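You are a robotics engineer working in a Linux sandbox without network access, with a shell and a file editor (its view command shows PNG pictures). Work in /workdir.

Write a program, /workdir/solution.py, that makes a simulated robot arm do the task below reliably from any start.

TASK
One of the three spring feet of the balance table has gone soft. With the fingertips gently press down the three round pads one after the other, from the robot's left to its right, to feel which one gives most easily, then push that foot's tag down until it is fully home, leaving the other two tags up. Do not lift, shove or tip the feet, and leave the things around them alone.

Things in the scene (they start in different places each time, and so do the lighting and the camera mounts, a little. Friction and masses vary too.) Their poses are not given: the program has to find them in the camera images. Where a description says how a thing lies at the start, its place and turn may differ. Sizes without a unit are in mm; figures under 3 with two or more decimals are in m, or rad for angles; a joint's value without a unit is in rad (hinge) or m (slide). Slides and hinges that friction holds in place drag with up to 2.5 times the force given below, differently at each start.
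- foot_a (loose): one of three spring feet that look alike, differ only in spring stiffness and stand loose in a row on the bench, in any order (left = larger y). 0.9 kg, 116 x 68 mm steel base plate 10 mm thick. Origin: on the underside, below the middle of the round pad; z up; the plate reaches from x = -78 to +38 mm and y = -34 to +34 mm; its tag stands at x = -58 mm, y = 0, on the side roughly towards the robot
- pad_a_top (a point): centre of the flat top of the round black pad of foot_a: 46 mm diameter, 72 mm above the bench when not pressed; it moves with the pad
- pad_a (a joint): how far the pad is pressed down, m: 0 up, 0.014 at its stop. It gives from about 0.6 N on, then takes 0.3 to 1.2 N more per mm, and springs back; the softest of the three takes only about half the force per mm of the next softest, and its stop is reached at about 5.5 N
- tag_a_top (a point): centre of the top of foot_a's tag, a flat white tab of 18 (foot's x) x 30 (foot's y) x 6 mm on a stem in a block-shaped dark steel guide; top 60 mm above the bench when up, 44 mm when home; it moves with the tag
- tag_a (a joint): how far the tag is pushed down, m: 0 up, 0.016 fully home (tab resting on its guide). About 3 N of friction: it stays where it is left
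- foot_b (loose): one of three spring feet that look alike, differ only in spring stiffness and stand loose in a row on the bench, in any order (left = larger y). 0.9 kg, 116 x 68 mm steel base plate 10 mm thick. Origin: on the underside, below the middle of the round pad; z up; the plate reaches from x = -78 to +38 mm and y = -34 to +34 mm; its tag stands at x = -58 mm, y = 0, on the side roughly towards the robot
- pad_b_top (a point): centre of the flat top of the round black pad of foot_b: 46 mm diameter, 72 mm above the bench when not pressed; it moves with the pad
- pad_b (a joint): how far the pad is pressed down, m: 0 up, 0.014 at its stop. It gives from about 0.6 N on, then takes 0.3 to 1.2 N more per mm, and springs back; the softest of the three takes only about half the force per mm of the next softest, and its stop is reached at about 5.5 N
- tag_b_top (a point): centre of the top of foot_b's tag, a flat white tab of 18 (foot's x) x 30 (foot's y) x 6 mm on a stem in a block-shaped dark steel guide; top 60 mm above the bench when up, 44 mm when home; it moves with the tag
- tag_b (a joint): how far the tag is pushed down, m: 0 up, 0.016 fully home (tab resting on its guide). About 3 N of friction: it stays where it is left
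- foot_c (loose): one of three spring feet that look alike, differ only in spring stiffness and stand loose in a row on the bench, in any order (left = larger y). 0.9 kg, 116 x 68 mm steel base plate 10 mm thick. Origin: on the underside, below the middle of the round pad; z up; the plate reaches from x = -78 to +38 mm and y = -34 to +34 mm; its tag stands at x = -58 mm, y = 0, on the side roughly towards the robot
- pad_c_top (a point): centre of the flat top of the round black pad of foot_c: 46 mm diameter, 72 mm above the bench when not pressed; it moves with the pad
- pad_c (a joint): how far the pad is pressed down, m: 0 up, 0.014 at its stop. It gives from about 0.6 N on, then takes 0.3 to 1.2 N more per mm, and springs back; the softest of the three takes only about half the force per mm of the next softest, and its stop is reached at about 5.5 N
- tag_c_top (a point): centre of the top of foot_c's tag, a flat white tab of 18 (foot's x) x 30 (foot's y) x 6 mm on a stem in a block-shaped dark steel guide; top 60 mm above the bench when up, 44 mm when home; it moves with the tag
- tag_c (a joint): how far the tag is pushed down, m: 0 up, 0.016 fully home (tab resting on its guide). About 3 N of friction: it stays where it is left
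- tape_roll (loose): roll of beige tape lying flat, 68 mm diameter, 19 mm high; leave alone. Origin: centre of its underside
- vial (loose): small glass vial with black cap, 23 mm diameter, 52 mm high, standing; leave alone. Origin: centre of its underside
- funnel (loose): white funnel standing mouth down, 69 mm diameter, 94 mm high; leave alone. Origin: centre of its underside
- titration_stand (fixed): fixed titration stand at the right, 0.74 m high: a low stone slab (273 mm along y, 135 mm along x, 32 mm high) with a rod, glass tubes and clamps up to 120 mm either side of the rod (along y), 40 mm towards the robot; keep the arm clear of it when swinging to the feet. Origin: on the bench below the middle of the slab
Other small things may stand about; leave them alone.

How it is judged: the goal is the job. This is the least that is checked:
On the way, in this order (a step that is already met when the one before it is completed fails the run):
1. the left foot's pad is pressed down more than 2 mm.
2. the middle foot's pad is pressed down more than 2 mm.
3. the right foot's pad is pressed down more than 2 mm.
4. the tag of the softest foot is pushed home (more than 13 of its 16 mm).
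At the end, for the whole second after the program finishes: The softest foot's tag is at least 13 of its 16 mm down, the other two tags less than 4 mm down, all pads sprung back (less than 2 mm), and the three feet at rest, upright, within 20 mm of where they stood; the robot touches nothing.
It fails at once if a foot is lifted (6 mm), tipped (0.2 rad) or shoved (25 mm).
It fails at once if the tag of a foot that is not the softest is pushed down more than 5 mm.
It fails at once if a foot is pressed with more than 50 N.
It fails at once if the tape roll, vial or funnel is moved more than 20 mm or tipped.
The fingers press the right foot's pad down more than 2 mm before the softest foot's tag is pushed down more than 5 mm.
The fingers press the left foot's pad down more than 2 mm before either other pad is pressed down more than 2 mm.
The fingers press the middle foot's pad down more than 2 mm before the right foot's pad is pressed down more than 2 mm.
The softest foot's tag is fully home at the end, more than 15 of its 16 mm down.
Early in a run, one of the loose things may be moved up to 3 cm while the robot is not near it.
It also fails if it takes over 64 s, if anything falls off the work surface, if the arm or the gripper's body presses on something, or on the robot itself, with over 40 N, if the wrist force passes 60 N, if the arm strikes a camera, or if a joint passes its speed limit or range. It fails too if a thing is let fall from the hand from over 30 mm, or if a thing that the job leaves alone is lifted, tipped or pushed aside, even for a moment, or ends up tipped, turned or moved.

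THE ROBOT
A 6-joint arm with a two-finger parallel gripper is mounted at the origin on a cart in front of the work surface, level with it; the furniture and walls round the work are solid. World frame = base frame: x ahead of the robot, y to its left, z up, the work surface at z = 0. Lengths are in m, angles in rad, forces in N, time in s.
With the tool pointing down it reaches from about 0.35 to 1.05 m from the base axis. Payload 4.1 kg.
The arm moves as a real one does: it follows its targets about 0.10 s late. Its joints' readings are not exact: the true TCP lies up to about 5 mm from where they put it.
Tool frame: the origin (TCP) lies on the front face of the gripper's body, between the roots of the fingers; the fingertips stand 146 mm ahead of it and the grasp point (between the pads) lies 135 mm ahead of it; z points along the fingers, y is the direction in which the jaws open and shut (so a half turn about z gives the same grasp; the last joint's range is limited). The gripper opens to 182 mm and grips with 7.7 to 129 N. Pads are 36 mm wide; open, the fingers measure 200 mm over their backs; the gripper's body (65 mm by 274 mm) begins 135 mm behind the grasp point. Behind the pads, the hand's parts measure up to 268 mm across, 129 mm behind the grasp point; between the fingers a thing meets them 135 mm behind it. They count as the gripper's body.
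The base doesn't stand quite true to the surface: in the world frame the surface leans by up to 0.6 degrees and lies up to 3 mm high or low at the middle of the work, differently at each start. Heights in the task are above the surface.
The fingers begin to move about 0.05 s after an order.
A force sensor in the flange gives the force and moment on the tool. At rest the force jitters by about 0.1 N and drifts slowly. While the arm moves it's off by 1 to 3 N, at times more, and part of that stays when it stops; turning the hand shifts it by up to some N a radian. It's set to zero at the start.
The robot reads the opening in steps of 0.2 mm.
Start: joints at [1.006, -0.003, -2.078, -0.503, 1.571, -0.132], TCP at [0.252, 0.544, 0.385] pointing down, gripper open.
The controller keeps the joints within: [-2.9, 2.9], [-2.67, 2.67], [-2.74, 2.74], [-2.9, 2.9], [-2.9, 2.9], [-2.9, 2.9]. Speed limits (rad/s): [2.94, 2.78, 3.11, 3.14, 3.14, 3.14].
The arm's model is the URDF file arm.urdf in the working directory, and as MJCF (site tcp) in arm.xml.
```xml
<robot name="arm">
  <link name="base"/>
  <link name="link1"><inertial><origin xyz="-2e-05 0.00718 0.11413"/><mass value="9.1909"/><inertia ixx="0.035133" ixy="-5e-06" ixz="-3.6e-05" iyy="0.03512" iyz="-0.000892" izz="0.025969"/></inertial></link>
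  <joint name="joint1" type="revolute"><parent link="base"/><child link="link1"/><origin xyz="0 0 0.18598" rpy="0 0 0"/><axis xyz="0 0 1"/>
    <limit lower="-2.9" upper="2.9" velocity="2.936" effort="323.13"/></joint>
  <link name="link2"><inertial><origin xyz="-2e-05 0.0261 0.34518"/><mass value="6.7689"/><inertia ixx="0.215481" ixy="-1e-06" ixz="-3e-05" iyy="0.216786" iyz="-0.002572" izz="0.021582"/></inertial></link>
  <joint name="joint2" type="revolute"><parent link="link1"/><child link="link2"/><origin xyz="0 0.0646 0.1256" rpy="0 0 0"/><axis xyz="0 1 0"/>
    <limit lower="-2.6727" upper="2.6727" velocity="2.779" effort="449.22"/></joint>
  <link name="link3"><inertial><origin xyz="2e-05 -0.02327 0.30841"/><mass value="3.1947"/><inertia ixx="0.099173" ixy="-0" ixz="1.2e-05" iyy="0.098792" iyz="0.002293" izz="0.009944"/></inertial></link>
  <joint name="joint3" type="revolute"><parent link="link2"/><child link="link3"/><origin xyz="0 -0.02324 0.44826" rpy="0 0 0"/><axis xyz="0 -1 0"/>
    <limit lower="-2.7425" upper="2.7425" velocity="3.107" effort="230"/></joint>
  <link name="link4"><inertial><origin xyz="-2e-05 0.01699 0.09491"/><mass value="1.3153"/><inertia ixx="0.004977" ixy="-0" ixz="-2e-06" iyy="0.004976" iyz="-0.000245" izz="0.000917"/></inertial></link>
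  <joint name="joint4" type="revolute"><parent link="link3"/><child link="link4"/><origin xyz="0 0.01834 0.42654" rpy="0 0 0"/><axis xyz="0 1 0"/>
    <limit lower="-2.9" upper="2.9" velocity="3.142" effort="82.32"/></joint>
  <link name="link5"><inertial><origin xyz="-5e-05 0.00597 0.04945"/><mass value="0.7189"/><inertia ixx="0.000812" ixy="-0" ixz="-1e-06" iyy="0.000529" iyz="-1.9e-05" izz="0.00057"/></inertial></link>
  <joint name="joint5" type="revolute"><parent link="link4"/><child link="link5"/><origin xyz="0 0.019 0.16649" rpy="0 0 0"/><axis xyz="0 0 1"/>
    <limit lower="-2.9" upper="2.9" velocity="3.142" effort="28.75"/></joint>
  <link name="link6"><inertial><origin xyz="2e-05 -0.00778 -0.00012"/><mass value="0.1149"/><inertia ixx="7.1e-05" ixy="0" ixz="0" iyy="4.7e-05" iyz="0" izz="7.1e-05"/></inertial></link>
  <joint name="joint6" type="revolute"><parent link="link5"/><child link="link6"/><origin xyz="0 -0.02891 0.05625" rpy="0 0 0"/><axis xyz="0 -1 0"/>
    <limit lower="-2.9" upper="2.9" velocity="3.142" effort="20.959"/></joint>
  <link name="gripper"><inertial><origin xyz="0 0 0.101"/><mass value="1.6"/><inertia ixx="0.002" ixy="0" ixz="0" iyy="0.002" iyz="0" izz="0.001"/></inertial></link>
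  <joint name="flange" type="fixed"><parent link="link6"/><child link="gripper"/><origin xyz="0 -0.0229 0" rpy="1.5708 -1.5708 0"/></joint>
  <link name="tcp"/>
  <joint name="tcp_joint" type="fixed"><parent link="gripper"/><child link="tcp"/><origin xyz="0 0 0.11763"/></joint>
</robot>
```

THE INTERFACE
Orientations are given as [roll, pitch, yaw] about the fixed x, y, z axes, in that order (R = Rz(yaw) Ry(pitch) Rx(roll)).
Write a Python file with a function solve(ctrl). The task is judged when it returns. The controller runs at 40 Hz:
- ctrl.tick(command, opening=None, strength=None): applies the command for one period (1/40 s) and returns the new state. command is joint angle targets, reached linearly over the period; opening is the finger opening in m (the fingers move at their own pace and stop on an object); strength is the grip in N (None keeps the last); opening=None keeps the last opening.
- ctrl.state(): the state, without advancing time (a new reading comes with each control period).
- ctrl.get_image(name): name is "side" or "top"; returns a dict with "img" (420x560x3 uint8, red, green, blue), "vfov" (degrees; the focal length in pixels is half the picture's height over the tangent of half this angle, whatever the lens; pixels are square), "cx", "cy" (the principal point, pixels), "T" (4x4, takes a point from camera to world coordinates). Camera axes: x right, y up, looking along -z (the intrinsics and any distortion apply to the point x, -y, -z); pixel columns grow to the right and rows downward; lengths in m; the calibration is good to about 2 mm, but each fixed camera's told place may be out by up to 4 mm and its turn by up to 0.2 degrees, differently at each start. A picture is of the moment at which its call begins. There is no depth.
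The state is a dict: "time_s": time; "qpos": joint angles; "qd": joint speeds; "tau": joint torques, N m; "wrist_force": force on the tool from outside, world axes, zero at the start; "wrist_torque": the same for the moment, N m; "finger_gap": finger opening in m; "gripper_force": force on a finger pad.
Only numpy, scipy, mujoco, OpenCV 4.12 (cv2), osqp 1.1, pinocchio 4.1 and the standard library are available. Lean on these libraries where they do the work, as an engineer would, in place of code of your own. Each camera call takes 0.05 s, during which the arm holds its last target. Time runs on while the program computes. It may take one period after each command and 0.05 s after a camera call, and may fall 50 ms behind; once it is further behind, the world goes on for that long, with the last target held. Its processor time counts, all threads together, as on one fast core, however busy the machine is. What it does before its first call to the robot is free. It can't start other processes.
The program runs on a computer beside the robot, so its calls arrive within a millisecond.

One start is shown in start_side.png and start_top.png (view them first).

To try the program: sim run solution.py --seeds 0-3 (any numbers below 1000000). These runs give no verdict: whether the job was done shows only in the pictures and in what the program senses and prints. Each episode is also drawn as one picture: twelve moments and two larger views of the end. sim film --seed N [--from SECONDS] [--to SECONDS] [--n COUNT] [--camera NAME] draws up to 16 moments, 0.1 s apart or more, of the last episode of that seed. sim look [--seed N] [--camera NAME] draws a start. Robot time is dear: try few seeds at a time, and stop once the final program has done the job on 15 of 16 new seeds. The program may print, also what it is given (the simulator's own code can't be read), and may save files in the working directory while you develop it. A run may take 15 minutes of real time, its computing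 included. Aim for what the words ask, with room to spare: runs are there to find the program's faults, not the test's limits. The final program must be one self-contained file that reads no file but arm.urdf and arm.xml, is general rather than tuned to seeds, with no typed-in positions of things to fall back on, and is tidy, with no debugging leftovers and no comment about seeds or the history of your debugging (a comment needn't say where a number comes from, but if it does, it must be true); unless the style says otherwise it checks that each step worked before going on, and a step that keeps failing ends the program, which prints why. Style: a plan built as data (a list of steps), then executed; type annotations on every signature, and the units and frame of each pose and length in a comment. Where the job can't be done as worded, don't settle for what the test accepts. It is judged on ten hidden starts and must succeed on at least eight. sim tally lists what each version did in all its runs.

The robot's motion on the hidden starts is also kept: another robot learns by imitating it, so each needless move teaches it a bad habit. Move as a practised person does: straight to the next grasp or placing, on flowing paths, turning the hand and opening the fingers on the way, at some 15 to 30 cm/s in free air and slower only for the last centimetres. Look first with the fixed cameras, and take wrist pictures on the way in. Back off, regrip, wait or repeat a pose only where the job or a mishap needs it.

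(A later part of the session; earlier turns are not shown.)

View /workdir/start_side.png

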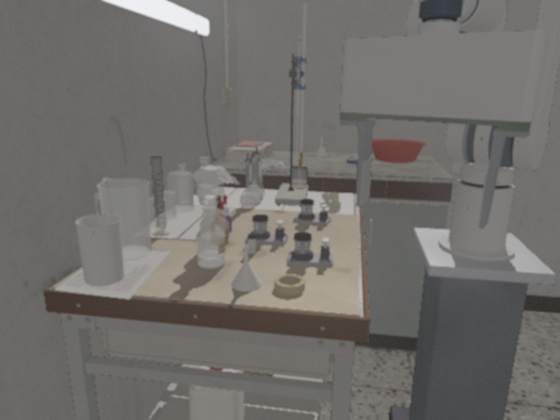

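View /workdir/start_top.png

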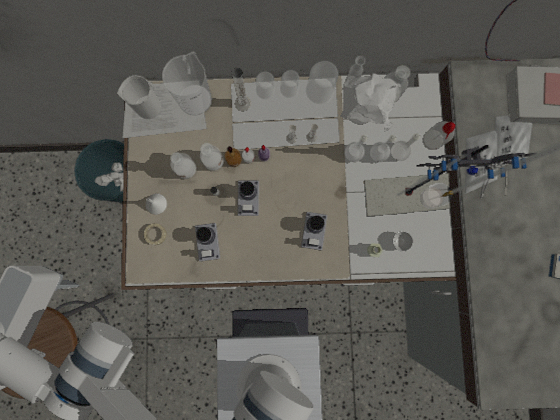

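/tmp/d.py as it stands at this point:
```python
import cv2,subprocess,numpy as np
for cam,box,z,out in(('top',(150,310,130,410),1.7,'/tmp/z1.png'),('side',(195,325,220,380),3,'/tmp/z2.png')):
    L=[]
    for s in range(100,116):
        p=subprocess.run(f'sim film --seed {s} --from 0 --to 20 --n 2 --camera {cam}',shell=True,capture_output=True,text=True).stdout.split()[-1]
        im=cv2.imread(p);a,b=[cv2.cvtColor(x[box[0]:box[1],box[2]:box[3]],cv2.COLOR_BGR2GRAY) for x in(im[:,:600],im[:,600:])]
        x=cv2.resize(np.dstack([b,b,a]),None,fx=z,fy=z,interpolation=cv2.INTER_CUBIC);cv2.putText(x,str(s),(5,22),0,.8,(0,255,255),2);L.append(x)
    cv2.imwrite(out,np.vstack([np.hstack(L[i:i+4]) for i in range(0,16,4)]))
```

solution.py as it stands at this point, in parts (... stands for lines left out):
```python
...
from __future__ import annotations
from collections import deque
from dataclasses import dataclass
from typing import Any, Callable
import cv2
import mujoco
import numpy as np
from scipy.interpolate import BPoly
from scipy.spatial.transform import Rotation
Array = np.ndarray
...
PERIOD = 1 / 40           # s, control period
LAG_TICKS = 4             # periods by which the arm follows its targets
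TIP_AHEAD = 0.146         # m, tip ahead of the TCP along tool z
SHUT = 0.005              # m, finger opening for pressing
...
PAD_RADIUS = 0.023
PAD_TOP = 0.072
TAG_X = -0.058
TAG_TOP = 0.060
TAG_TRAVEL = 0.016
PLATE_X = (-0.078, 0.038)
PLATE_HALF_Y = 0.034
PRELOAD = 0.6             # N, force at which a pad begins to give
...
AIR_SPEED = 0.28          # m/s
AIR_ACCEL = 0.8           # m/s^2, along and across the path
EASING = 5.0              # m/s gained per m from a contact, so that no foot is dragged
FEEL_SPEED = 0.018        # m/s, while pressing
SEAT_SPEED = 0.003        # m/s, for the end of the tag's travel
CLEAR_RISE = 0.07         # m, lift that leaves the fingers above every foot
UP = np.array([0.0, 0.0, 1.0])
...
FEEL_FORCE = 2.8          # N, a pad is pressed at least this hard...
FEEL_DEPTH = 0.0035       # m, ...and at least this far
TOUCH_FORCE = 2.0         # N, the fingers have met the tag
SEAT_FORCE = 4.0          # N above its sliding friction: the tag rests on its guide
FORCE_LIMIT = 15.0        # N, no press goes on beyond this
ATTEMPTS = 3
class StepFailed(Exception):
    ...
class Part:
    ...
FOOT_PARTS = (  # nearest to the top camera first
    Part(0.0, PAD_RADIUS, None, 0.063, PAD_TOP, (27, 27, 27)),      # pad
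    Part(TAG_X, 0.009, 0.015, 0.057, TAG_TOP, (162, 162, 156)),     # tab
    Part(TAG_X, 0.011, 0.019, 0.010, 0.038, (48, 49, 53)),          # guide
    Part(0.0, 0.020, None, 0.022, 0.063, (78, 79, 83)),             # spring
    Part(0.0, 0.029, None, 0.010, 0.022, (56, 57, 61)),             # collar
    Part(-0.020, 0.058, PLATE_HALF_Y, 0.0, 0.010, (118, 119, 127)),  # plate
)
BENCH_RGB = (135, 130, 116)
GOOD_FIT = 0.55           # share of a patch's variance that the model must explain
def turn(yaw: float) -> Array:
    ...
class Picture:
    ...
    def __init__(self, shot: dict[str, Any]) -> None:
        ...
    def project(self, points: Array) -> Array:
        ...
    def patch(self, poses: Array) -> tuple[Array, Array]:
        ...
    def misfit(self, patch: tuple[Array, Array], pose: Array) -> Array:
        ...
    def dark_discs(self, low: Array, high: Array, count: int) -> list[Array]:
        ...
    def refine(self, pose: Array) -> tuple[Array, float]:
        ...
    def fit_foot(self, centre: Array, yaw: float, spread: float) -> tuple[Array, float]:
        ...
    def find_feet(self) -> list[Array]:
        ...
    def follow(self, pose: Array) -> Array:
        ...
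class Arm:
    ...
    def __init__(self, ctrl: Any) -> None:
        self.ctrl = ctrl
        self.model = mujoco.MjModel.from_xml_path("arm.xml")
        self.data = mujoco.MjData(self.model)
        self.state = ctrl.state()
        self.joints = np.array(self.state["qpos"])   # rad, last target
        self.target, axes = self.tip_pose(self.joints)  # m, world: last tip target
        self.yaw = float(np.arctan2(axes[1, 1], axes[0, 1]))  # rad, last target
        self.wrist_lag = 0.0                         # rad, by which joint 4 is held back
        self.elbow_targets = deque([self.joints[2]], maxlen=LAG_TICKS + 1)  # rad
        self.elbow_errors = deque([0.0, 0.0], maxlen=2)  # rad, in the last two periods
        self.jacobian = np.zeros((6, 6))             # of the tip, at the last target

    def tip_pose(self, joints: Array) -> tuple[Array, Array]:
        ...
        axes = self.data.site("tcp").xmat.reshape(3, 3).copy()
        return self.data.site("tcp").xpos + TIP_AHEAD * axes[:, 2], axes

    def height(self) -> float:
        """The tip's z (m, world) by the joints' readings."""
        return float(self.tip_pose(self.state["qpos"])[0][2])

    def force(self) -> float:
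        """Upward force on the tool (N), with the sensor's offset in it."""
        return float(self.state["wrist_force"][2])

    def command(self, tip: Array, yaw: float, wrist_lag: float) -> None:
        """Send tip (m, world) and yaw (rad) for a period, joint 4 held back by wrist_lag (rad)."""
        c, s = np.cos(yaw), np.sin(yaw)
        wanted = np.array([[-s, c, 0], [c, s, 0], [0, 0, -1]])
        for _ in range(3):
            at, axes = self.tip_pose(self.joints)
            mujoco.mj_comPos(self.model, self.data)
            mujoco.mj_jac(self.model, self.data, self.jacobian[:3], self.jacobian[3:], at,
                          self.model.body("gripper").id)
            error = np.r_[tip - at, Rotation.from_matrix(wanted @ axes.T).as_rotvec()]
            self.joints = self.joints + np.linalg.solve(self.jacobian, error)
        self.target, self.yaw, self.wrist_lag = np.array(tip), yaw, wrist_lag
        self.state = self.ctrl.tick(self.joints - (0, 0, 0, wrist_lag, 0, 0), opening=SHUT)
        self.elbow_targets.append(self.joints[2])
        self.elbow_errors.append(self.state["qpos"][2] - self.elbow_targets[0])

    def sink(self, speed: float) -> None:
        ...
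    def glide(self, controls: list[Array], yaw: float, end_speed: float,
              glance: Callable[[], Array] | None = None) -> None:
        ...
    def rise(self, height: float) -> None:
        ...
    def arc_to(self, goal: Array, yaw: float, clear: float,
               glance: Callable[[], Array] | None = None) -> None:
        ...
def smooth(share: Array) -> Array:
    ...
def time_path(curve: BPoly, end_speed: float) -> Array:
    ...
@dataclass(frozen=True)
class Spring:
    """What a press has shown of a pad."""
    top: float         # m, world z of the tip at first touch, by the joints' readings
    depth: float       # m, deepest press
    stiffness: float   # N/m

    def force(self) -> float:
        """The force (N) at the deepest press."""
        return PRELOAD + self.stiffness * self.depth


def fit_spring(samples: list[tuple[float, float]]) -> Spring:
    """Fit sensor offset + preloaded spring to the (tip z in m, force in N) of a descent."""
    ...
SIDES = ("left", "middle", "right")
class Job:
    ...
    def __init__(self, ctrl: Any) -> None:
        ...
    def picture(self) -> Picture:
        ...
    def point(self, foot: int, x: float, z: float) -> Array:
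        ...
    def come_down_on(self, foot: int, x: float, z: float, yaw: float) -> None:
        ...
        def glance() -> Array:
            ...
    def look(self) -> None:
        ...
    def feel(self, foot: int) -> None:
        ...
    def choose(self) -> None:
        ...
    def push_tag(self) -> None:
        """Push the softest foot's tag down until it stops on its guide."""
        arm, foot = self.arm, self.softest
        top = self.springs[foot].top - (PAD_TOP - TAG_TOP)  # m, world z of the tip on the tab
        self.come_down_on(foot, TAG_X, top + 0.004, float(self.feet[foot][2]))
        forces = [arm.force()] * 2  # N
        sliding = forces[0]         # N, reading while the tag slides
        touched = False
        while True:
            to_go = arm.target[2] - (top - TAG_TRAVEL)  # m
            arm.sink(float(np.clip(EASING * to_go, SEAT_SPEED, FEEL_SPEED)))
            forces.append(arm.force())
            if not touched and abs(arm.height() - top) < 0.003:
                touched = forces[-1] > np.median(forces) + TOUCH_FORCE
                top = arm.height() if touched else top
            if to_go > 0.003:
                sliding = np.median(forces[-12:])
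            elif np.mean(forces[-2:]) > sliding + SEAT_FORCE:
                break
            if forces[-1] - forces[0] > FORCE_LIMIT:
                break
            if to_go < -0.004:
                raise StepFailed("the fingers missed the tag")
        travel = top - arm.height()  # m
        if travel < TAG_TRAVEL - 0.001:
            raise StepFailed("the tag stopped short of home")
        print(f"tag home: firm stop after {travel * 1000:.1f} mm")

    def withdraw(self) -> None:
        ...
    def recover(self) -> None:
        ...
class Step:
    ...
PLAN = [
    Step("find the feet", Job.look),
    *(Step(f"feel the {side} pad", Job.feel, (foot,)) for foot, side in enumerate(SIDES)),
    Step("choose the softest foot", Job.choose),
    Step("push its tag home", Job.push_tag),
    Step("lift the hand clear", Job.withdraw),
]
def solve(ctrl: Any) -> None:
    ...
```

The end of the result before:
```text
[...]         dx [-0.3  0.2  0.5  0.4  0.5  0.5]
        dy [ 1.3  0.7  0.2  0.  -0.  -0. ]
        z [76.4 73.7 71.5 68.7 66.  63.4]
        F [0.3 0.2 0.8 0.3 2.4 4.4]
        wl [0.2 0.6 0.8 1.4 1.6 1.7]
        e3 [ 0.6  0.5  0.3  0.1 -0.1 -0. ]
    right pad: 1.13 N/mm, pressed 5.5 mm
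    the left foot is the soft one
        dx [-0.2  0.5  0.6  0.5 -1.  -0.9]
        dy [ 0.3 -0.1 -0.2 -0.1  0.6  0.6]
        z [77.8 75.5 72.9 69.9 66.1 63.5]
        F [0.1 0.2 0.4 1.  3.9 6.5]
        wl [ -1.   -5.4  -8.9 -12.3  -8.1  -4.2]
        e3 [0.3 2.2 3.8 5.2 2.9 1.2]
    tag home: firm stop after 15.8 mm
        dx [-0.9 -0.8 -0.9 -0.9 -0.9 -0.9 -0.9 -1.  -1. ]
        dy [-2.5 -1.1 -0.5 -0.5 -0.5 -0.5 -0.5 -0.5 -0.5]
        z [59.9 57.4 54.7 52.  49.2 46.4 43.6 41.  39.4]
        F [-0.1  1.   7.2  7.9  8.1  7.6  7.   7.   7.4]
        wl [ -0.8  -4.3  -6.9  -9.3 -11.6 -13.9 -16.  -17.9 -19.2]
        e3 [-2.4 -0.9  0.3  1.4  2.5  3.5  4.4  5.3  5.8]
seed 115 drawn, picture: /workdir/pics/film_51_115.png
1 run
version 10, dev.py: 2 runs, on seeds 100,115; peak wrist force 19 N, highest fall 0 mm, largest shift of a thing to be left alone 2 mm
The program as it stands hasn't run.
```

```bash
cd /workdir; rm dev.py; sim run solution.py --seeds 200-215 | grep -v -e drawn -e printed: | sed 's/  peaks.*: {/ {/; s/^ *//' | tr '\n' ' ' | sed 's/seed /\nseed /g'; echo; sim tally | tail -2; sed -i 's/range(100,116)/range(200,216)/' /tmp/d.py; python /tmp/d.py
```

View /tmp/z2.png

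```text

seed 200: ran (14.79 s, 0.09 s of it while the program computed) {'wrist_N': 22.3, 'joint_speed': 0.29} left pad: 0.61 N/mm, pressed 5.5 mm middle pad: 0.29 N/mm, pressed 10.0 mm right pad: 1.05 N/mm, pressed 5.5 mm the middle foot is the soft one tag home: firm stop after 15.9 mm 
seed 201: ran (15.82 s, 0.07 s of it while the program computed) {'wrist_N': 13.69, 'joint_speed': 0.29} left pad: 0.36 N/mm, pressed 8.2 mm middle pad: 0.60 N/mm, pressed 5.9 mm right pad: 1.17 N/mm, pressed 4.9 mm the left foot is the soft one tag home: firm stop after 15.8 mm 
seed 202: ran (15.18 s, 0.11 s of it while the program computed) {'wrist_N': 35.6, 'joint_speed': 0.3} left pad: 0.34 N/mm, pressed 8.3 mm middle pad: 0.68 N/mm, pressed 5.1 mm right pad: 1.00 N/mm, pressed 5.3 mm the left foot is the soft one tag home: firm stop after 16.2 mm 
seed 203: ran (14.56 s, 0.08 s of it while the program computed) {'wrist_N': 12.37, 'joint_speed': 0.27} left pad: 0.38 N/mm, pressed 7.3 mm middle pad: 0.67 N/mm, pressed 5.2 mm right pad: 1.10 N/mm, pressed 5.1 mm the left foot is the soft one tag home: firm stop after 16.0 mm 
seed 204: ran (14.72 s, 0.07 s of it while the program computed) {'wrist_N': 13.29, 'joint_speed': 0.28} left pad: 0.96 N/mm, pressed 5.1 mm middle pad: 0.68 N/mm, pressed 5.4 mm right pad: 0.35 N/mm, pressed 7.4 mm the right foot is the soft one tag home: firm stop after 16.0 mm 
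seed 205: ran (14.65 s, 0.12 s of it while the program computed) {'wrist_N': 16.36, 'joint_speed': 0.29} left pad: 0.95 N/mm, pressed 5.0 mm middle pad: 0.30 N/mm, pressed 8.8 mm right pad: 0.65 N/mm, pressed 5.2 mm the middle foot is the soft one tag home: firm stop after 15.8 mm 
seed 206: ran (14.81 s, 0.11 s of it while the program computed) {'wrist_N': 18.37, 'joint_speed': 0.28} left pad: 1.08 N/mm, pressed 5.2 mm middle pad: 0.68 N/mm, pressed 5.4 mm right pad: 0.40 N/mm, pressed 6.2 mm the right foot is the soft one tag home: firm stop after 15.8 mm 
seed 207: ran (14.59 s, 0.07 s of it while the program computed) {'wrist_N': 19.31, 'joint_speed': 0.28} left pad: 0.36 N/mm, pressed 7.9 mm middle pad: 1.15 N/mm, pressed 4.8 mm right pad: 0.68 N/mm, pressed 5.4 mm the left foot is the soft one tag home: firm stop after 15.9 mm 
seed 208: ran (14.54 s, 0.07 s of it while the program computed) {'wrist_N': 29.52, 'joint_speed': 0.29} left pad: 0.37 N/mm, pressed 8.1 mm middle pad: 0.65 N/mm, pressed 5.0 mm right pad: 0.97 N/mm, pressed 5.3 mm the left foot is the soft one tag home: firm stop after 15.9 mm 
seed 209: ran (14.7 s, 0.12 s of it while the program computed) {'wrist_N': 21.7, 'joint_speed': 0.29} left pad: 0.33 N/mm, pressed 8.8 mm middle pad: 0.98 N/mm, pressed 5.6 mm right pad: 0.58 N/mm, pressed 5.4 mm the left foot is the soft one tag home: firm stop after 15.9 mm 
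seed 210: ran (14.69 s, 0.09 s of it while the program computed) {'wrist_N': 11.72, 'joint_speed': 0.3} left pad: 1.07 N/mm, pressed 5.0 mm middle pad: 0.66 N/mm, pressed 5.7 mm right pad: 0.32 N/mm, pressed 9.1 mm the right foot is the soft one tag home: firm stop after 15.8 mm 
seed 211: ran (14.53 s, 0.11 s of it while the program computed) {'wrist_N': 15.67, 'joint_speed': 0.28} left pad: 0.65 N/mm, pressed 5.3 mm middle pad: 0.43 N/mm, pressed 6.3 mm right pad: 0.94 N/mm, pressed 5.3 mm the middle foot is the soft one tag home: firm stop after 16.0 mm 
seed 212: ran (14.27 s, 0.07 s of it while the program computed) {'wrist_N': 21.21, 'joint_speed': 0.29} left pad: 0.35 N/mm, pressed 7.6 mm middle pad: 0.66 N/mm, pressed 5.4 mm right pad: 0.97 N/mm, pressed 5.1 mm the left foot is the soft one tag home: firm stop after 16.1 mm 
seed 213: ran (14.93 s, 0.08 s of it while the program computed) {'wrist_N': 11.13, 'joint_speed': 0.28} left pad: 1.02 N/mm, pressed 5.1 mm middle pad: 0.28 N/mm, pressed 9.9 mm right pad: 0.57 N/mm, pressed 5.8 mm the middle foot is the soft one tag home: firm stop after 15.8 mm 
seed 214: ran (15.0 s, 0.15 s of it while the program computed) {'wrist_N': 16.18, 'joint_speed': 0.31} left pad: 0.36 N/mm, pressed 7.8 mm middle pad: 0.98 N/mm, pressed 5.2 mm right pad: 0.63 N/mm, pressed 6.6 mm the left foot is the soft one tag home: firm stop after 16.0 mm 
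seed 215: ran (14.84 s, 0.09 s of it while the program computed) {'wrist_N': 14.41, 'joint_speed': 0.29} left pad: 0.66 N/mm, pressed 5.1 mm middle pad: 0.38 N/mm, pressed 7.1 mm right pad: 1.03 N/mm, pressed 5.3 mm the middle foot is the soft one tag home: firm stop after 15.9 mm 16 run 
version 10, dev.py: 2 runs, on seeds 100,115; peak wrist force 19 N, highest fall 0 mm, largest shift of a thing to be left alone 2 mm
version 11, solution.py as it stands: 16 runs, on seeds 200-215; peak wrist force 36 N, highest fall 0 mm, largest shift of a thing to be left alone 2 mm
```

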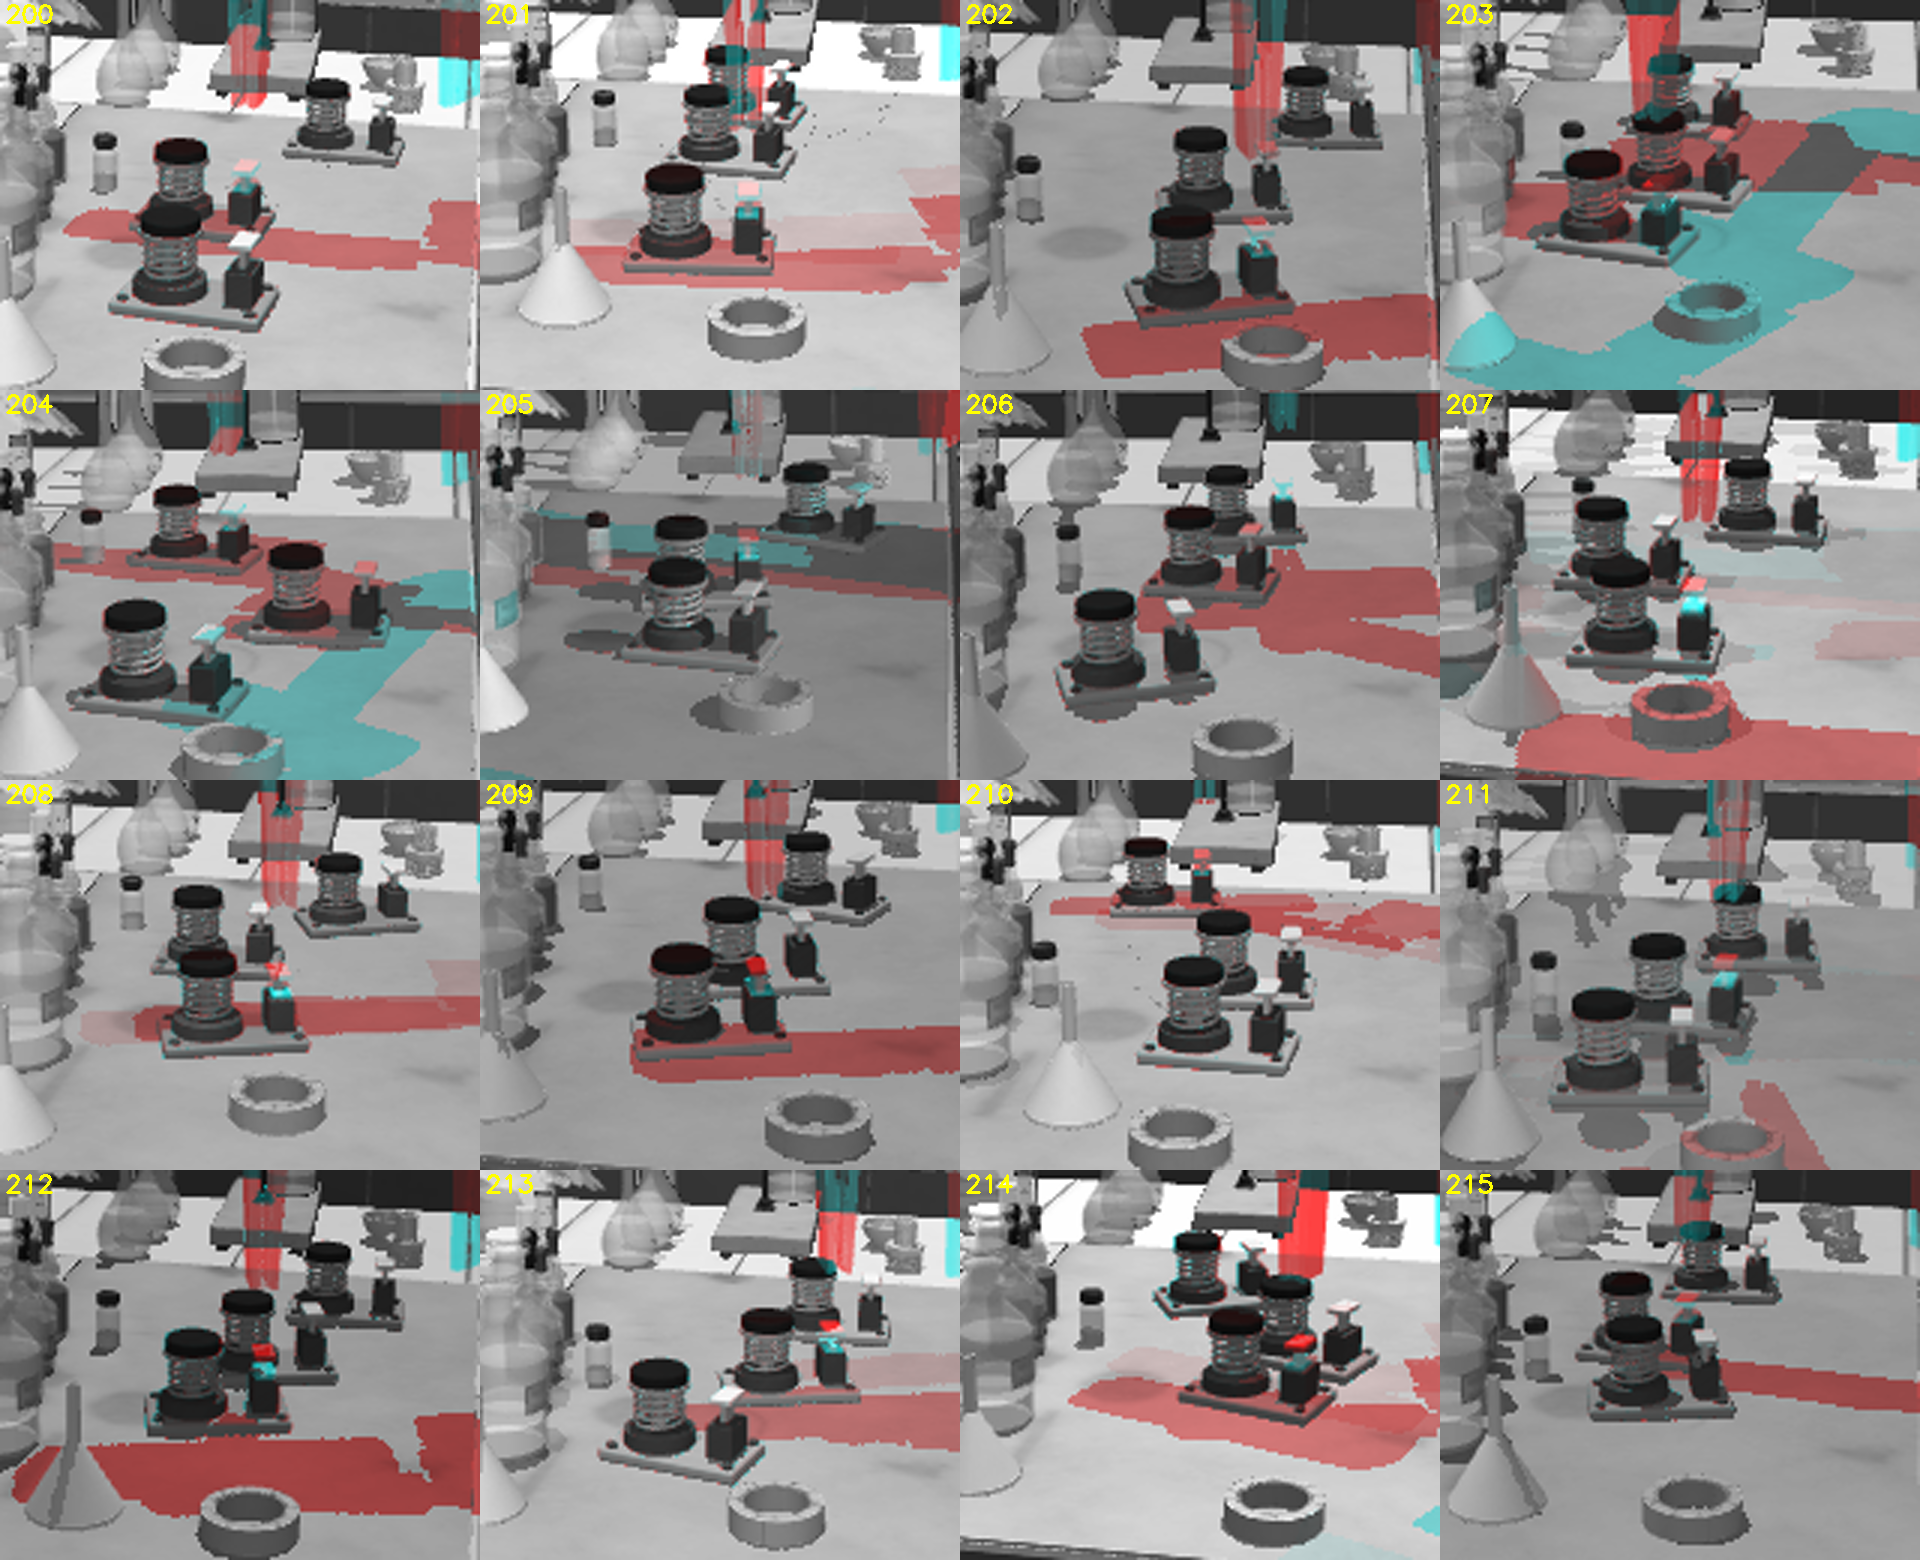

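```bash
cd /workdir; cat > /tmp/tr.txt <<'E'

_c=Arm.command;TR=[];_so=solve
def _cmd(a,*k):
    _c(a,*k);s=a.state;TR.append(np.r_[s['time_s'],a.target[2]*1000,a.height()*1000,s['wrist_force'],a.wrist_lag*1000,a.elbow_errors[1]*1000,s['qpos'][1:4]*1000])
Arm.command=_cmd
def solve(c):
    _so(c);T=np.array(TR);i=T[:,5].argmax();T[:,8:]-=T[i,8:];np.set_printoptions(precision=2,suppress=True,linewidth=200);print(T[i-26:i+8])
E
cat solution.py /tmp/tr.txt > dev.py; sim run dev.py --seeds 202;sim run dev.py --seeds 208
```

```text
seed 202: ran (15.18 s, 0.11 s of it while the program computed)
  peaks (forces smoothed over 0.04 s; joint_speed as a share of its limit): {'wrist_N': 35.6, 'joint_speed': 0.3}
  printed:
    left pad: 0.34 N/mm, pressed 8.3 mm
    middle pad: 0.68 N/mm, pressed 5.1 mm
    right pad: 1.00 N/mm, pressed 5.3 mm
    the left foot is the soft one
    tag home: firm stop after 16.2 mm
    [[ 12.38  49.72  49.98   0.43  -1.58   3.6  -13.06   1.78 -29.77   0.42  25.78]
     [ 12.41  49.27  49.48   0.84  -1.47   3.45 -13.52   1.99 -28.32   0.42  24.66]
     [ 12.43  48.82  48.99   0.99  -1.76   3.55 -13.98   2.19 -26.87   0.43  23.54]
     [ 12.46  48.37  48.49   1.37  -1.08   3.76 -14.43   2.39 -25.42   0.43  22.42]
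     [ 12.48  47.92  48.     1.49  -1.21   3.7  -14.87   2.59 -23.98   0.43  21.3 ]
     [ 12.51  47.47  47.51   1.22  -1.21   3.92 -15.32   2.79 -22.55   0.43  20.18]
     [ 12.53  47.02  47.02   1.35  -1.24   3.85 -15.76   2.99 -21.11   0.43  19.07]
     [ 12.56  46.57  46.53   1.85  -1.21   3.99 -16.2    3.19 -19.68   0.44  17.95]
     [ 12.58  46.12  46.04   1.39  -0.78   3.73 -16.64   3.38 -18.25   0.44  16.82]
     [ 12.61  45.67  45.55   1.73  -0.57   3.71 -17.06   3.57 -16.81   0.44  15.7 ]
     [ 12.63  45.22  45.06   1.22  -0.4    3.79 -17.48   3.76 -15.38   0.44  14.56]
     [ 12.66  44.77  44.58   1.71  -0.6    4.03 -17.91   3.94 -13.95   0.44  13.43]
     [ 12.68  44.32  44.09   1.85  -0.2    3.82 -18.32   4.13 -12.51   0.44  12.28]
     [ 12.71  43.87  43.61   1.62  -0.29   3.93 -18.74   4.31 -11.08   0.44  11.13]
     [ 12.73  43.45  43.13   1.35  -0.59   3.84 -19.15   4.5   -9.65   0.44   9.97]
     [ 12.76  43.07  42.65   1.06  -0.25   4.03 -19.56   4.68  -8.22   0.44   8.81]
     [ 12.78  42.75  42.17   1.34  -0.5    3.6  -19.96   4.86  -6.79   0.45   7.68]
     [ 12.81  42.46  41.69   1.66  -0.47   3.37 -20.36   5.04  -5.41   0.44   6.62]
     [ 12.83  42.21  41.22   1.16  -0.84   3.68 -20.75   5.21  -4.1    0.45   5.66]
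     [ 12.86  41.99  40.78   1.28   0.34   3.6  -21.13   5.35  -2.88   0.45   4.84]
     [ 12.88  41.8   40.41  -1.21  -1.19  11.05 -21.45   5.5   -1.81   0.47   4.04]
     [ 12.91  41.63  40.24 -11.06  -5.04  28.06 -21.78   5.59  -1.02   0.45   2.91]
     [ 12.93  41.88  40.2  -10.42  -4.42  33.67 -21.56   5.6   -0.46   0.36   1.63]
     [ 12.96  42.39  40.18 -11.65  -4.51  34.95 -21.08   5.48  -0.09   0.16   0.5 ]
     [ 12.98  42.97  40.18 -11.23  -4.55  35.14 -20.53   5.41   0.01   0.02   0.02]
     [ 13.01  43.62  40.18 -10.58  -4.15  35.14 -19.89   5.45  -0.    -0.    -0.  ]
     [ 13.03  44.36  40.18 -10.65  -4.53  35.19 -19.16   5.36   0.     0.     0.  ]
     [ 13.06  45.2   40.18 -10.45  -4.34  35.06 -18.32   5.16  -0.01  -0.01   0.  ]
     [ 13.08  46.16  40.24  -8.17  -3.65  25.61 -17.34   4.88  -0.21  -0.07   0.09]
     [ 13.11  47.24  40.43  -6.55  -2.63   9.05 -16.21   4.5   -0.76  -0.19   0.29]
     [ 13.13  48.46  40.69  -1.5   -0.86   0.53 -14.9    4.24  -1.78  -0.17   1.56]
     [ 13.16  49.84  40.97  -2.12  -0.64  -1.06 -13.37   3.86  -3.33  -0.21   3.84]
     [ 13.18  51.41  41.48  -1.93  -0.31  -0.74 -11.59   3.48  -5.5   -0.19   6.62]
     [ 13.21  53.19  42.22  -2.06  -0.21  -1.01  -9.52   3.02  -8.39  -0.21  10.01]]
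seed 202 drawn, picture: /workdir/pics/film_68_202.png
1 run
seed 208: ran (14.5 s)
  peaks (forces smoothed over 0.04 s; joint_speed as a share of its limit): {'wrist_N': 29.21, 'joint_speed': 0.29}
  printed:
    left pad: 0.35 N/mm, pressed 8.6 mm
    middle pad: 0.68 N/mm, pressed 5.1 mm
    right pad: 1.01 N/mm, pressed 5.2 mm
    the left foot is the soft one
    tag home: firm stop after 15.9 mm
    [[ 11.6   55.25  56.28   2.09  -1.97   3.97 -10.19   1.64 -34.74   4.36  31.94]
     [ 11.62  54.8   55.78   2.48  -1.65   4.16 -10.68   1.87 -33.31   4.37  30.83]
     [ 11.65  54.35  55.28   2.43  -2.21   4.37 -11.16   2.09 -31.89   4.38  29.72]
     [ 11.68  53.9   54.78   2.88  -1.88   4.71 -11.65   2.3  -30.47   4.38  28.61]
     [ 11.7   53.45  54.28   3.16  -2.13   4.7  -12.12   2.52 -29.06   4.39  27.51]
     [ 11.72  53.    53.79   3.38  -1.74   4.6  -12.6    2.73 -27.66   4.39  26.41]
     [ 11.75  52.55  53.3    3.01  -1.46   4.74 -13.07   2.94 -26.27   4.4   25.32]
     [ 11.78  52.1   52.81   3.61  -1.61   4.44 -13.54   3.16 -24.88   4.4   24.23]
     [ 11.8   51.65  52.32   3.82  -1.99   4.39 -14.     3.37 -23.49   4.41  23.15]
     [ 11.82  51.2   51.83   4.05  -1.86   4.42 -14.46   3.57 -22.12   4.41  22.07]
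     [ 11.85  50.75  51.35   3.92  -2.26   4.23 -14.92   3.77 -20.74   4.41  21.  ]
     [ 11.88  50.3   50.86   3.96  -1.5    3.99 -15.36   3.98 -19.37   4.41  19.92]
     [ 11.9   49.85  50.38   4.56  -1.73   4.01 -15.82   4.18 -18.     4.42  18.85]
     [ 11.93  49.4   49.9    4.7   -1.51   4.12 -16.26   4.38 -16.63   4.42  17.77]
     [ 11.95  48.95  49.41   5.24  -1.11   4.29 -16.7    4.58 -15.26   4.42  16.7 ]
     [ 11.97  48.5   48.93   4.62  -0.93   4.56 -17.13   4.78 -13.9    4.43  15.63]
     [ 12.    48.05  48.45   4.74  -1.26   3.97 -17.57   4.97 -12.53   4.43  14.55]
     [ 12.03  47.6   47.97   4.71  -0.76   4.53 -18.     5.16 -11.16   4.43  13.47]
     [ 12.05  47.15  47.49   5.34  -0.9    4.11 -18.43   5.35  -9.8    4.43  12.39]
     [ 12.07  46.7   46.99   6.2   -0.37   4.6  -18.85   5.45  -8.43   4.34  11.23]
     [ 12.1   46.27  46.38   5.49   0.79   4.56 -19.06   5.22  -7.08   3.92   9.97]
     [ 12.12  45.89  45.67   5.33   1.23   4.64 -18.54   4.8   -5.72   3.32   8.81]
     [ 12.15  45.56  44.91   5.04   1.05   4.48 -17.62   4.24  -4.37   2.58   7.7 ]
     [ 12.18  45.27  44.15   5.15   0.72   4.24 -16.39   3.63  -3.04   1.79   6.49]
     [ 12.2   45.02  43.48   3.81   0.4    8.44 -15.04   3.02  -1.77   1.     5.01]
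     [ 12.22  44.8   43.3   -6.23  -2.1   28.47 -13.68   2.59  -0.82   0.43   2.49]
     [ 12.25  45.04  43.24  -8.26  -2.94  32.   -13.45   2.29   0.     0.     0.  ]
     [ 12.28  45.55  43.25  -8.41  -2.87  30.67 -12.98   2.09   0.63  -0.31  -2.12]
     [ 12.3   46.13  43.25  -6.87  -2.55  28.22 -12.43   2.05   1.    -0.45  -3.31]
     [ 12.32  46.79  43.27  -6.73  -2.48  26.87 -11.81   2.07   1.03  -0.52  -3.56]
     [ 12.35  47.53  43.27  -6.75  -2.93  27.76 -11.1    1.98   1.03  -0.52  -3.56]
     [ 12.38  48.37  43.27  -6.58  -2.64  27.28 -10.28   1.78   1.03  -0.52  -3.56]
     [ 12.4   49.32  43.29  -6.01  -2.3   24.55  -9.34   1.53   0.96  -0.54  -3.53]
     [ 12.43  50.4   43.43  -3.56  -1.95  11.46  -8.26   1.18   0.56  -0.63  -3.4 ]]
seed 208 drawn, picture: /workdir/pics/film_69_208.png
1 run
```

```bash
cd /workdir; python - <<'E'
s=open('solution.py').read()
s=s.replace('''  # rad
        self.elbow_errors''','''  # rad
        self.height_targets = deque([self.target[2]], maxlen=LAG_TICKS + 1)  # m, world z
        self.elbow_errors''')
s=s.replace('''        self.elbow_targets.append(self.joints[2])
''','''        self.height_targets.append(tip[2])
        self.elbow_targets.append(self.joints[2])
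''')
s=s.replace('''    def force(self) -> float:
        """Upward''','''    def coming_height(self) -> float:
        """The tip's z (m, world) once the arm has made the moves already sent."""
        return self.height() + self.height_targets[-1] - self.height_targets[0]

    def force(self) -> float:
        """Upward''')
s=s.replace('''            to_go = arm.target[2] - (top - TAG_TRAVEL)  # m
            arm.sink(float(np.clip(EASING * to_go, SEAT_SPEED, FEEL_SPEED)))''','''            to_go = arm.coming_height() - (top - TAG_TRAVEL)  # m
            arm.sink(float(np.clip(EASING * (to_go - 0.0005), SEAT_SPEED, FEEL_SPEED)))''')
open('solution.py','w').write(s)
E
rm dev.py; f(){ grep -v -e drawn -e printed: | sed 's/  peaks.*: {/ {/; s/^ *//' | tr '\n' ' ' | sed 's/seed /\nseed /g'; echo; }; sim run solution.py --seeds 202 | f; sim run solution.py --seeds 208 | f
```

```text

seed 202: ran (15.33 s, 0.11 s of it while the program computed) {'wrist_N': 8.28, 'joint_speed': 0.3} left pad: 0.34 N/mm, pressed 8.3 mm middle pad: 0.68 N/mm, pressed 5.1 mm right pad: 1.00 N/mm, pressed 5.3 mm the left foot is the soft one tag home: firm stop after 16.0 mm 1 run 

seed 208: ran (14.57 s, 0.07 s of it while the program computed) {'wrist_N': 11.86, 'joint_speed': 0.29} left pad: 0.37 N/mm, pressed 8.1 mm middle pad: 0.65 N/mm, pressed 5.0 mm right pad: 0.97 N/mm, pressed 5.3 mm the left foot is the soft one tag home: firm stop after 15.7 mm 1 run
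```

```bash
cd /workdir; sim run solution.py --seeds 300-315 | grep -v -e drawn -e printed: | sed 's/  peaks.*: {/ {/; s/^ *//' | tr '\n' ' ' | sed 's/seed /\nseed /g'; echo; sim tally | tail -2; sed -i 's/range(200,216)/range(300,316)/' /tmp/d.py; python /tmp/d.py; rm -rf __pycache__; ls
```

View /tmp/z2.png

```text

seed 300: ran (14.3 s) {'wrist_N': 10.92, 'joint_speed': 0.27} left pad: 0.61 N/mm, pressed 5.0 mm middle pad: 1.02 N/mm, pressed 5.5 mm right pad: 0.40 N/mm, pressed 6.4 mm the right foot is the soft one tag home: firm stop after 16.0 mm 
seed 301: ran (15.07 s, 0.12 s of it while the program computed) {'wrist_N': 11.82, 'joint_speed': 0.31} left pad: 0.34 N/mm, pressed 7.3 mm middle pad: 1.06 N/mm, pressed 4.9 mm right pad: 0.56 N/mm, pressed 5.5 mm the left foot is the soft one tag home: firm stop after 15.8 mm 
seed 302: ran (14.76 s, 0.11 s of it while the program computed) {'wrist_N': 10.92, 'joint_speed': 0.29} left pad: 1.07 N/mm, pressed 4.9 mm middle pad: 0.73 N/mm, pressed 5.2 mm right pad: 0.32 N/mm, pressed 8.0 mm the right foot is the soft one tag home: firm stop after 15.9 mm 
seed 303: ran (15.21 s, 0.08 s of it while the program computed) {'wrist_N': 18.26, 'joint_speed': 0.3} left pad: 0.37 N/mm, pressed 8.4 mm middle pad: 1.04 N/mm, pressed 5.8 mm right pad: 0.65 N/mm, pressed 5.1 mm the left foot is the soft one tag home: firm stop after 15.9 mm 
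seed 304: ran (15.58 s, 0.08 s of it while the program computed) {'wrist_N': 14.44, 'joint_speed': 0.32} left pad: 0.32 N/mm, pressed 8.4 mm middle pad: 0.90 N/mm, pressed 5.3 mm right pad: 1.15 N/mm, pressed 4.8 mm the left foot is the soft one tag home: firm stop after 15.8 mm 
seed 305: ran (15.39 s, 0.09 s of it while the program computed) {'wrist_N': 10.71, 'joint_speed': 0.3} left pad: 0.30 N/mm, pressed 9.5 mm middle pad: 0.66 N/mm, pressed 5.5 mm right pad: 1.03 N/mm, pressed 5.6 mm the left foot is the soft one tag home: firm stop after 15.7 mm 
seed 306: ran (14.57 s, 0.12 s of it while the program computed) {'wrist_N': 12.88, 'joint_speed': 0.3} left pad: 0.64 N/mm, pressed 5.4 mm middle pad: 1.06 N/mm, pressed 5.1 mm right pad: 0.35 N/mm, pressed 7.6 mm the right foot is the soft one tag home: firm stop after 16.1 mm 
seed 307: ran (15.23 s, 0.08 s of it while the program computed) {'wrist_N': 12.32, 'joint_speed': 0.3} left pad: 0.34 N/mm, pressed 8.9 mm middle pad: 1.02 N/mm, pressed 5.2 mm right pad: 0.77 N/mm, pressed 5.1 mm the left foot is the soft one tag home: firm stop after 15.9 mm 
seed 308: ran (14.95 s) {'wrist_N': 14.34, 'joint_speed': 0.29} left pad: 0.58 N/mm, pressed 5.5 mm middle pad: 0.38 N/mm, pressed 7.8 mm right pad: 1.04 N/mm, pressed 5.3 mm the middle foot is the soft one tag home: firm stop after 15.8 mm 
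seed 309: ran (16.01 s, 0.08 s of it while the program computed) {'wrist_N': 10.51, 'joint_speed': 0.28} left pad: 0.34 N/mm, pressed 8.3 mm middle pad: 0.67 N/mm, pressed 5.3 mm right pad: 1.11 N/mm, pressed 4.8 mm the left foot is the soft one tag home: firm stop after 15.9 mm 
seed 310: ran (15.32 s) {'wrist_N': 13.24, 'joint_speed': 0.29} left pad: 0.77 N/mm, pressed 5.4 mm middle pad: 0.31 N/mm, pressed 8.6 mm right pad: 1.02 N/mm, pressed 5.8 mm the middle foot is the soft one tag home: firm stop after 15.7 mm 
seed 311: ran (14.62 s, 0.1 s of it while the program computed) {'wrist_N': 13.32, 'joint_speed': 0.32} left pad: 0.82 N/mm, pressed 4.8 mm middle pad: 0.32 N/mm, pressed 7.7 mm right pad: 0.98 N/mm, pressed 5.3 mm the middle foot is the soft one tag home: firm stop after 15.7 mm 
seed 312: ran (15.17 s, 0.07 s of it while the program computed) {'wrist_N': 12.63, 'joint_speed': 0.29} left pad: 0.35 N/mm, pressed 8.4 mm middle pad: 0.67 N/mm, pressed 5.3 mm right pad: 1.00 N/mm, pressed 5.4 mm the left foot is the soft one tag home: firm stop after 15.8 mm 
seed 313: ran (14.83 s, 0.16 s of it while the program computed) {'wrist_N': 11.39, 'joint_speed': 0.28} left pad: 0.70 N/mm, pressed 5.3 mm middle pad: 1.06 N/mm, pressed 5.3 mm right pad: 0.32 N/mm, pressed 8.3 mm the right foot is the soft one tag home: firm stop after 16.0 mm 
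seed 314: ran (15.07 s, 0.1 s of it while the program computed) {'wrist_N': 13.94, 'joint_speed': 0.29} left pad: 0.96 N/mm, pressed 5.3 mm middle pad: 0.35 N/mm, pressed 7.2 mm right pad: 0.70 N/mm, pressed 5.5 mm the middle foot is the soft one tag home: firm stop after 16.0 mm 
seed 315: ran (15.4 s, 0.12 s of it while the program computed) {'wrist_N': 12.73, 'joint_speed': 0.29} left pad: 0.66 N/mm, pressed 5.3 mm middle pad: 0.35 N/mm, pressed 7.7 mm right pad: 1.00 N/mm, pressed 5.2 mm the middle foot is the soft one tag home: firm stop after 16.1 mm 16 run 
version 12, dev.py: 2 runs, on seeds 202,208; peak wrist force 36 N, highest fall 0 mm, largest shift of a thing to be left alone 2 mm
version 13, solution.py as it stands: 18 runs, on seeds 202,208,300-315; peak wrist force 18 N, highest fall 0 mm, largest shift of a thing to be left alone 3 mm
arm.urdf
arm.xml
pics
solution.py
start_side.png
start_top.png
```

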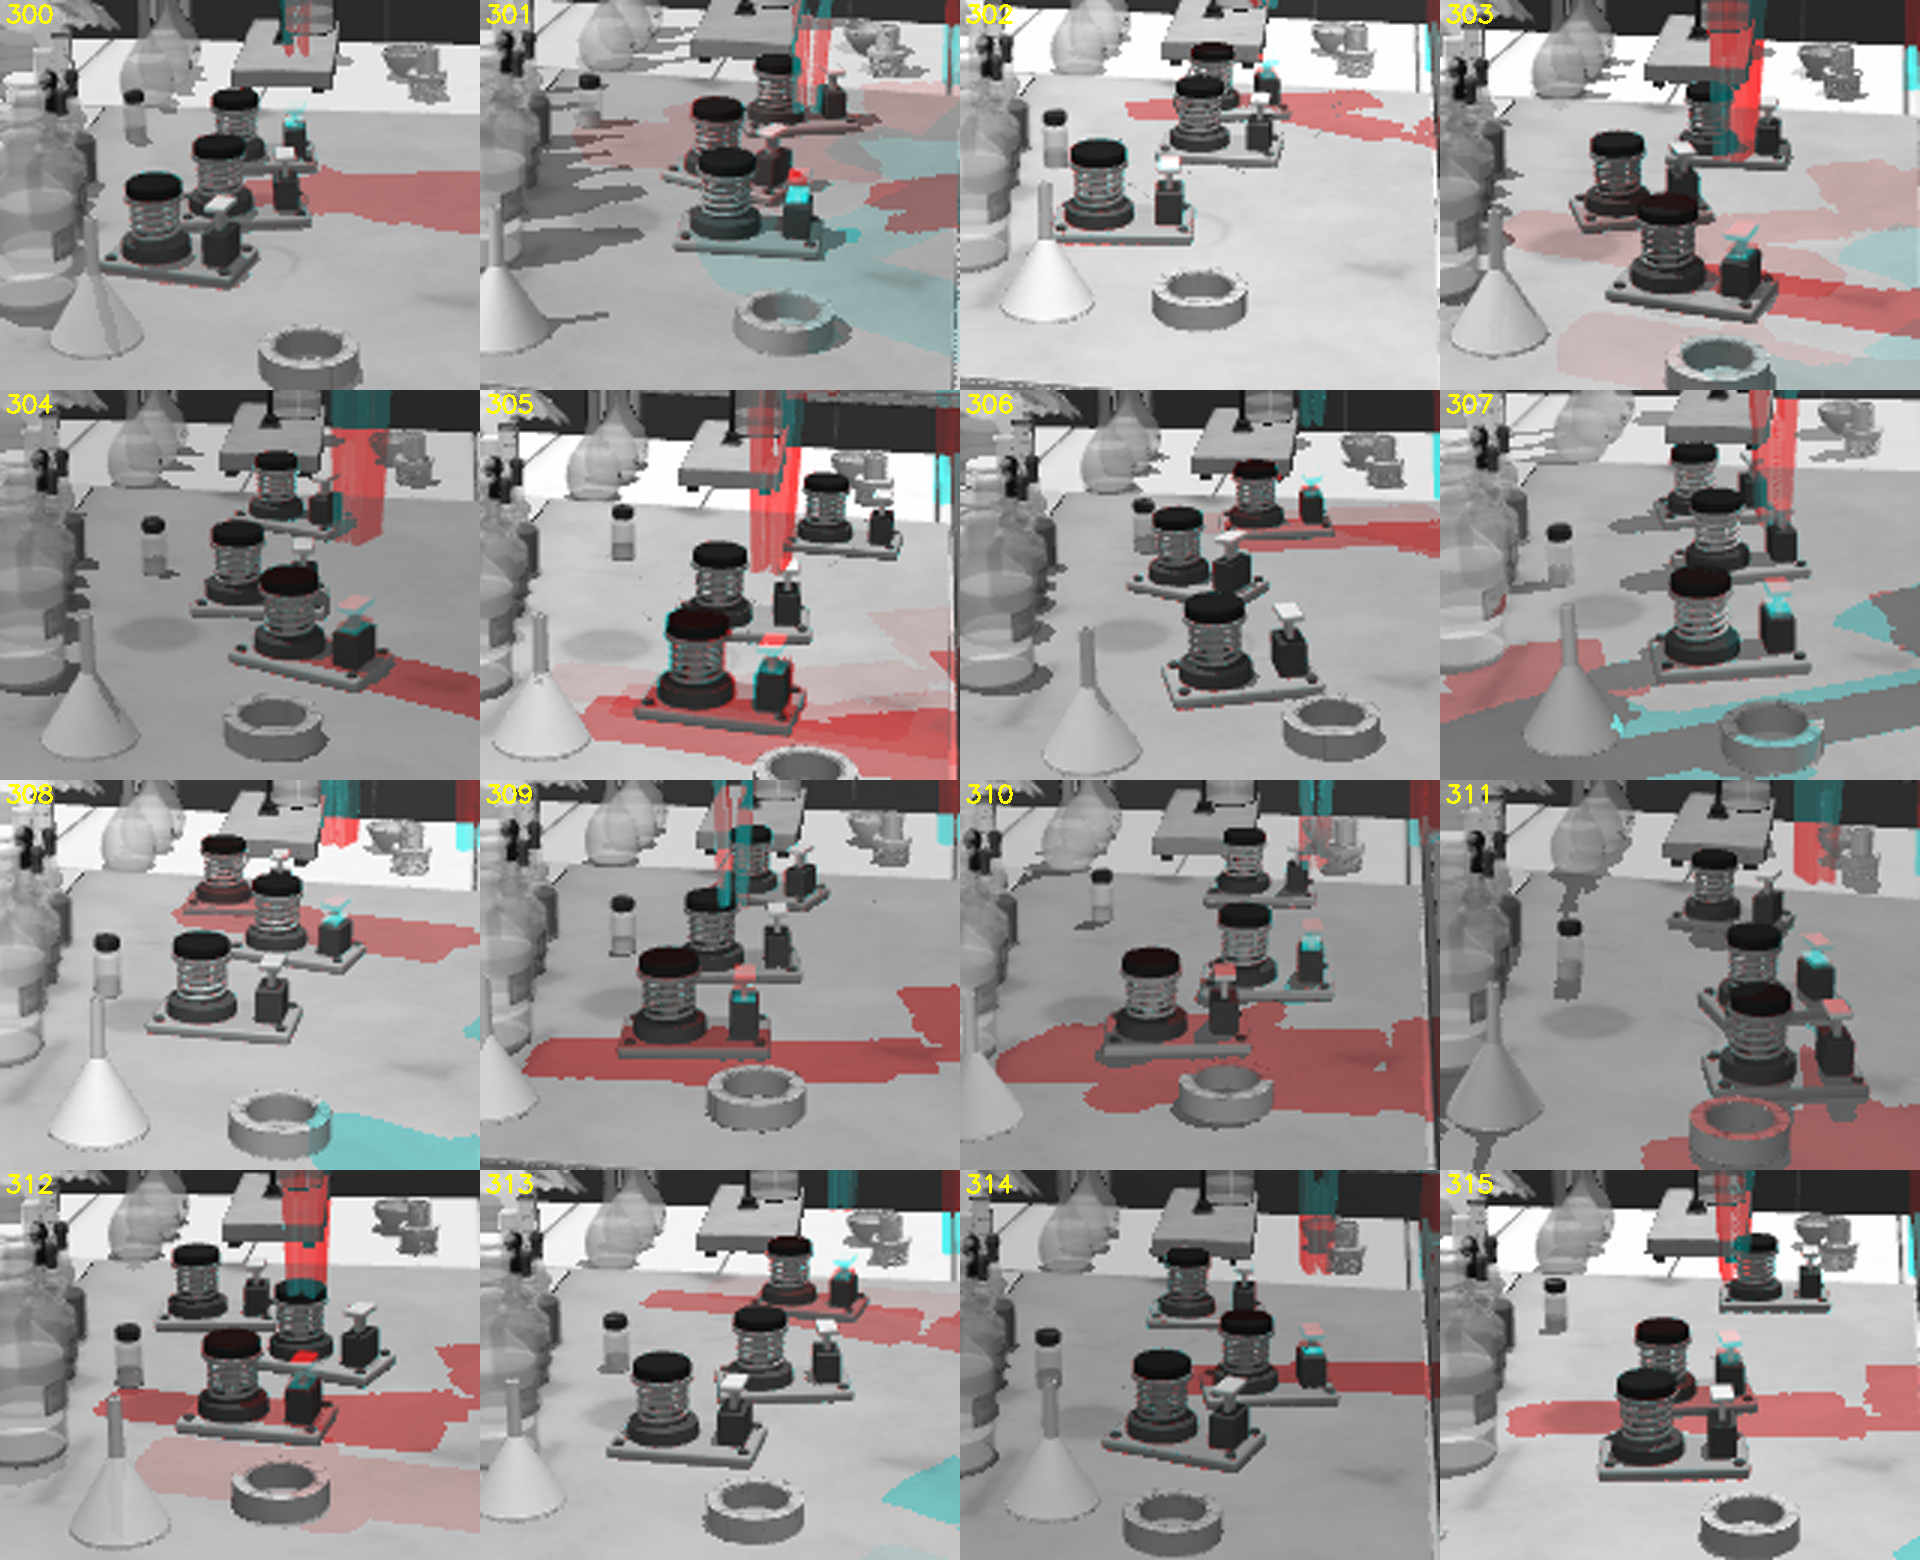

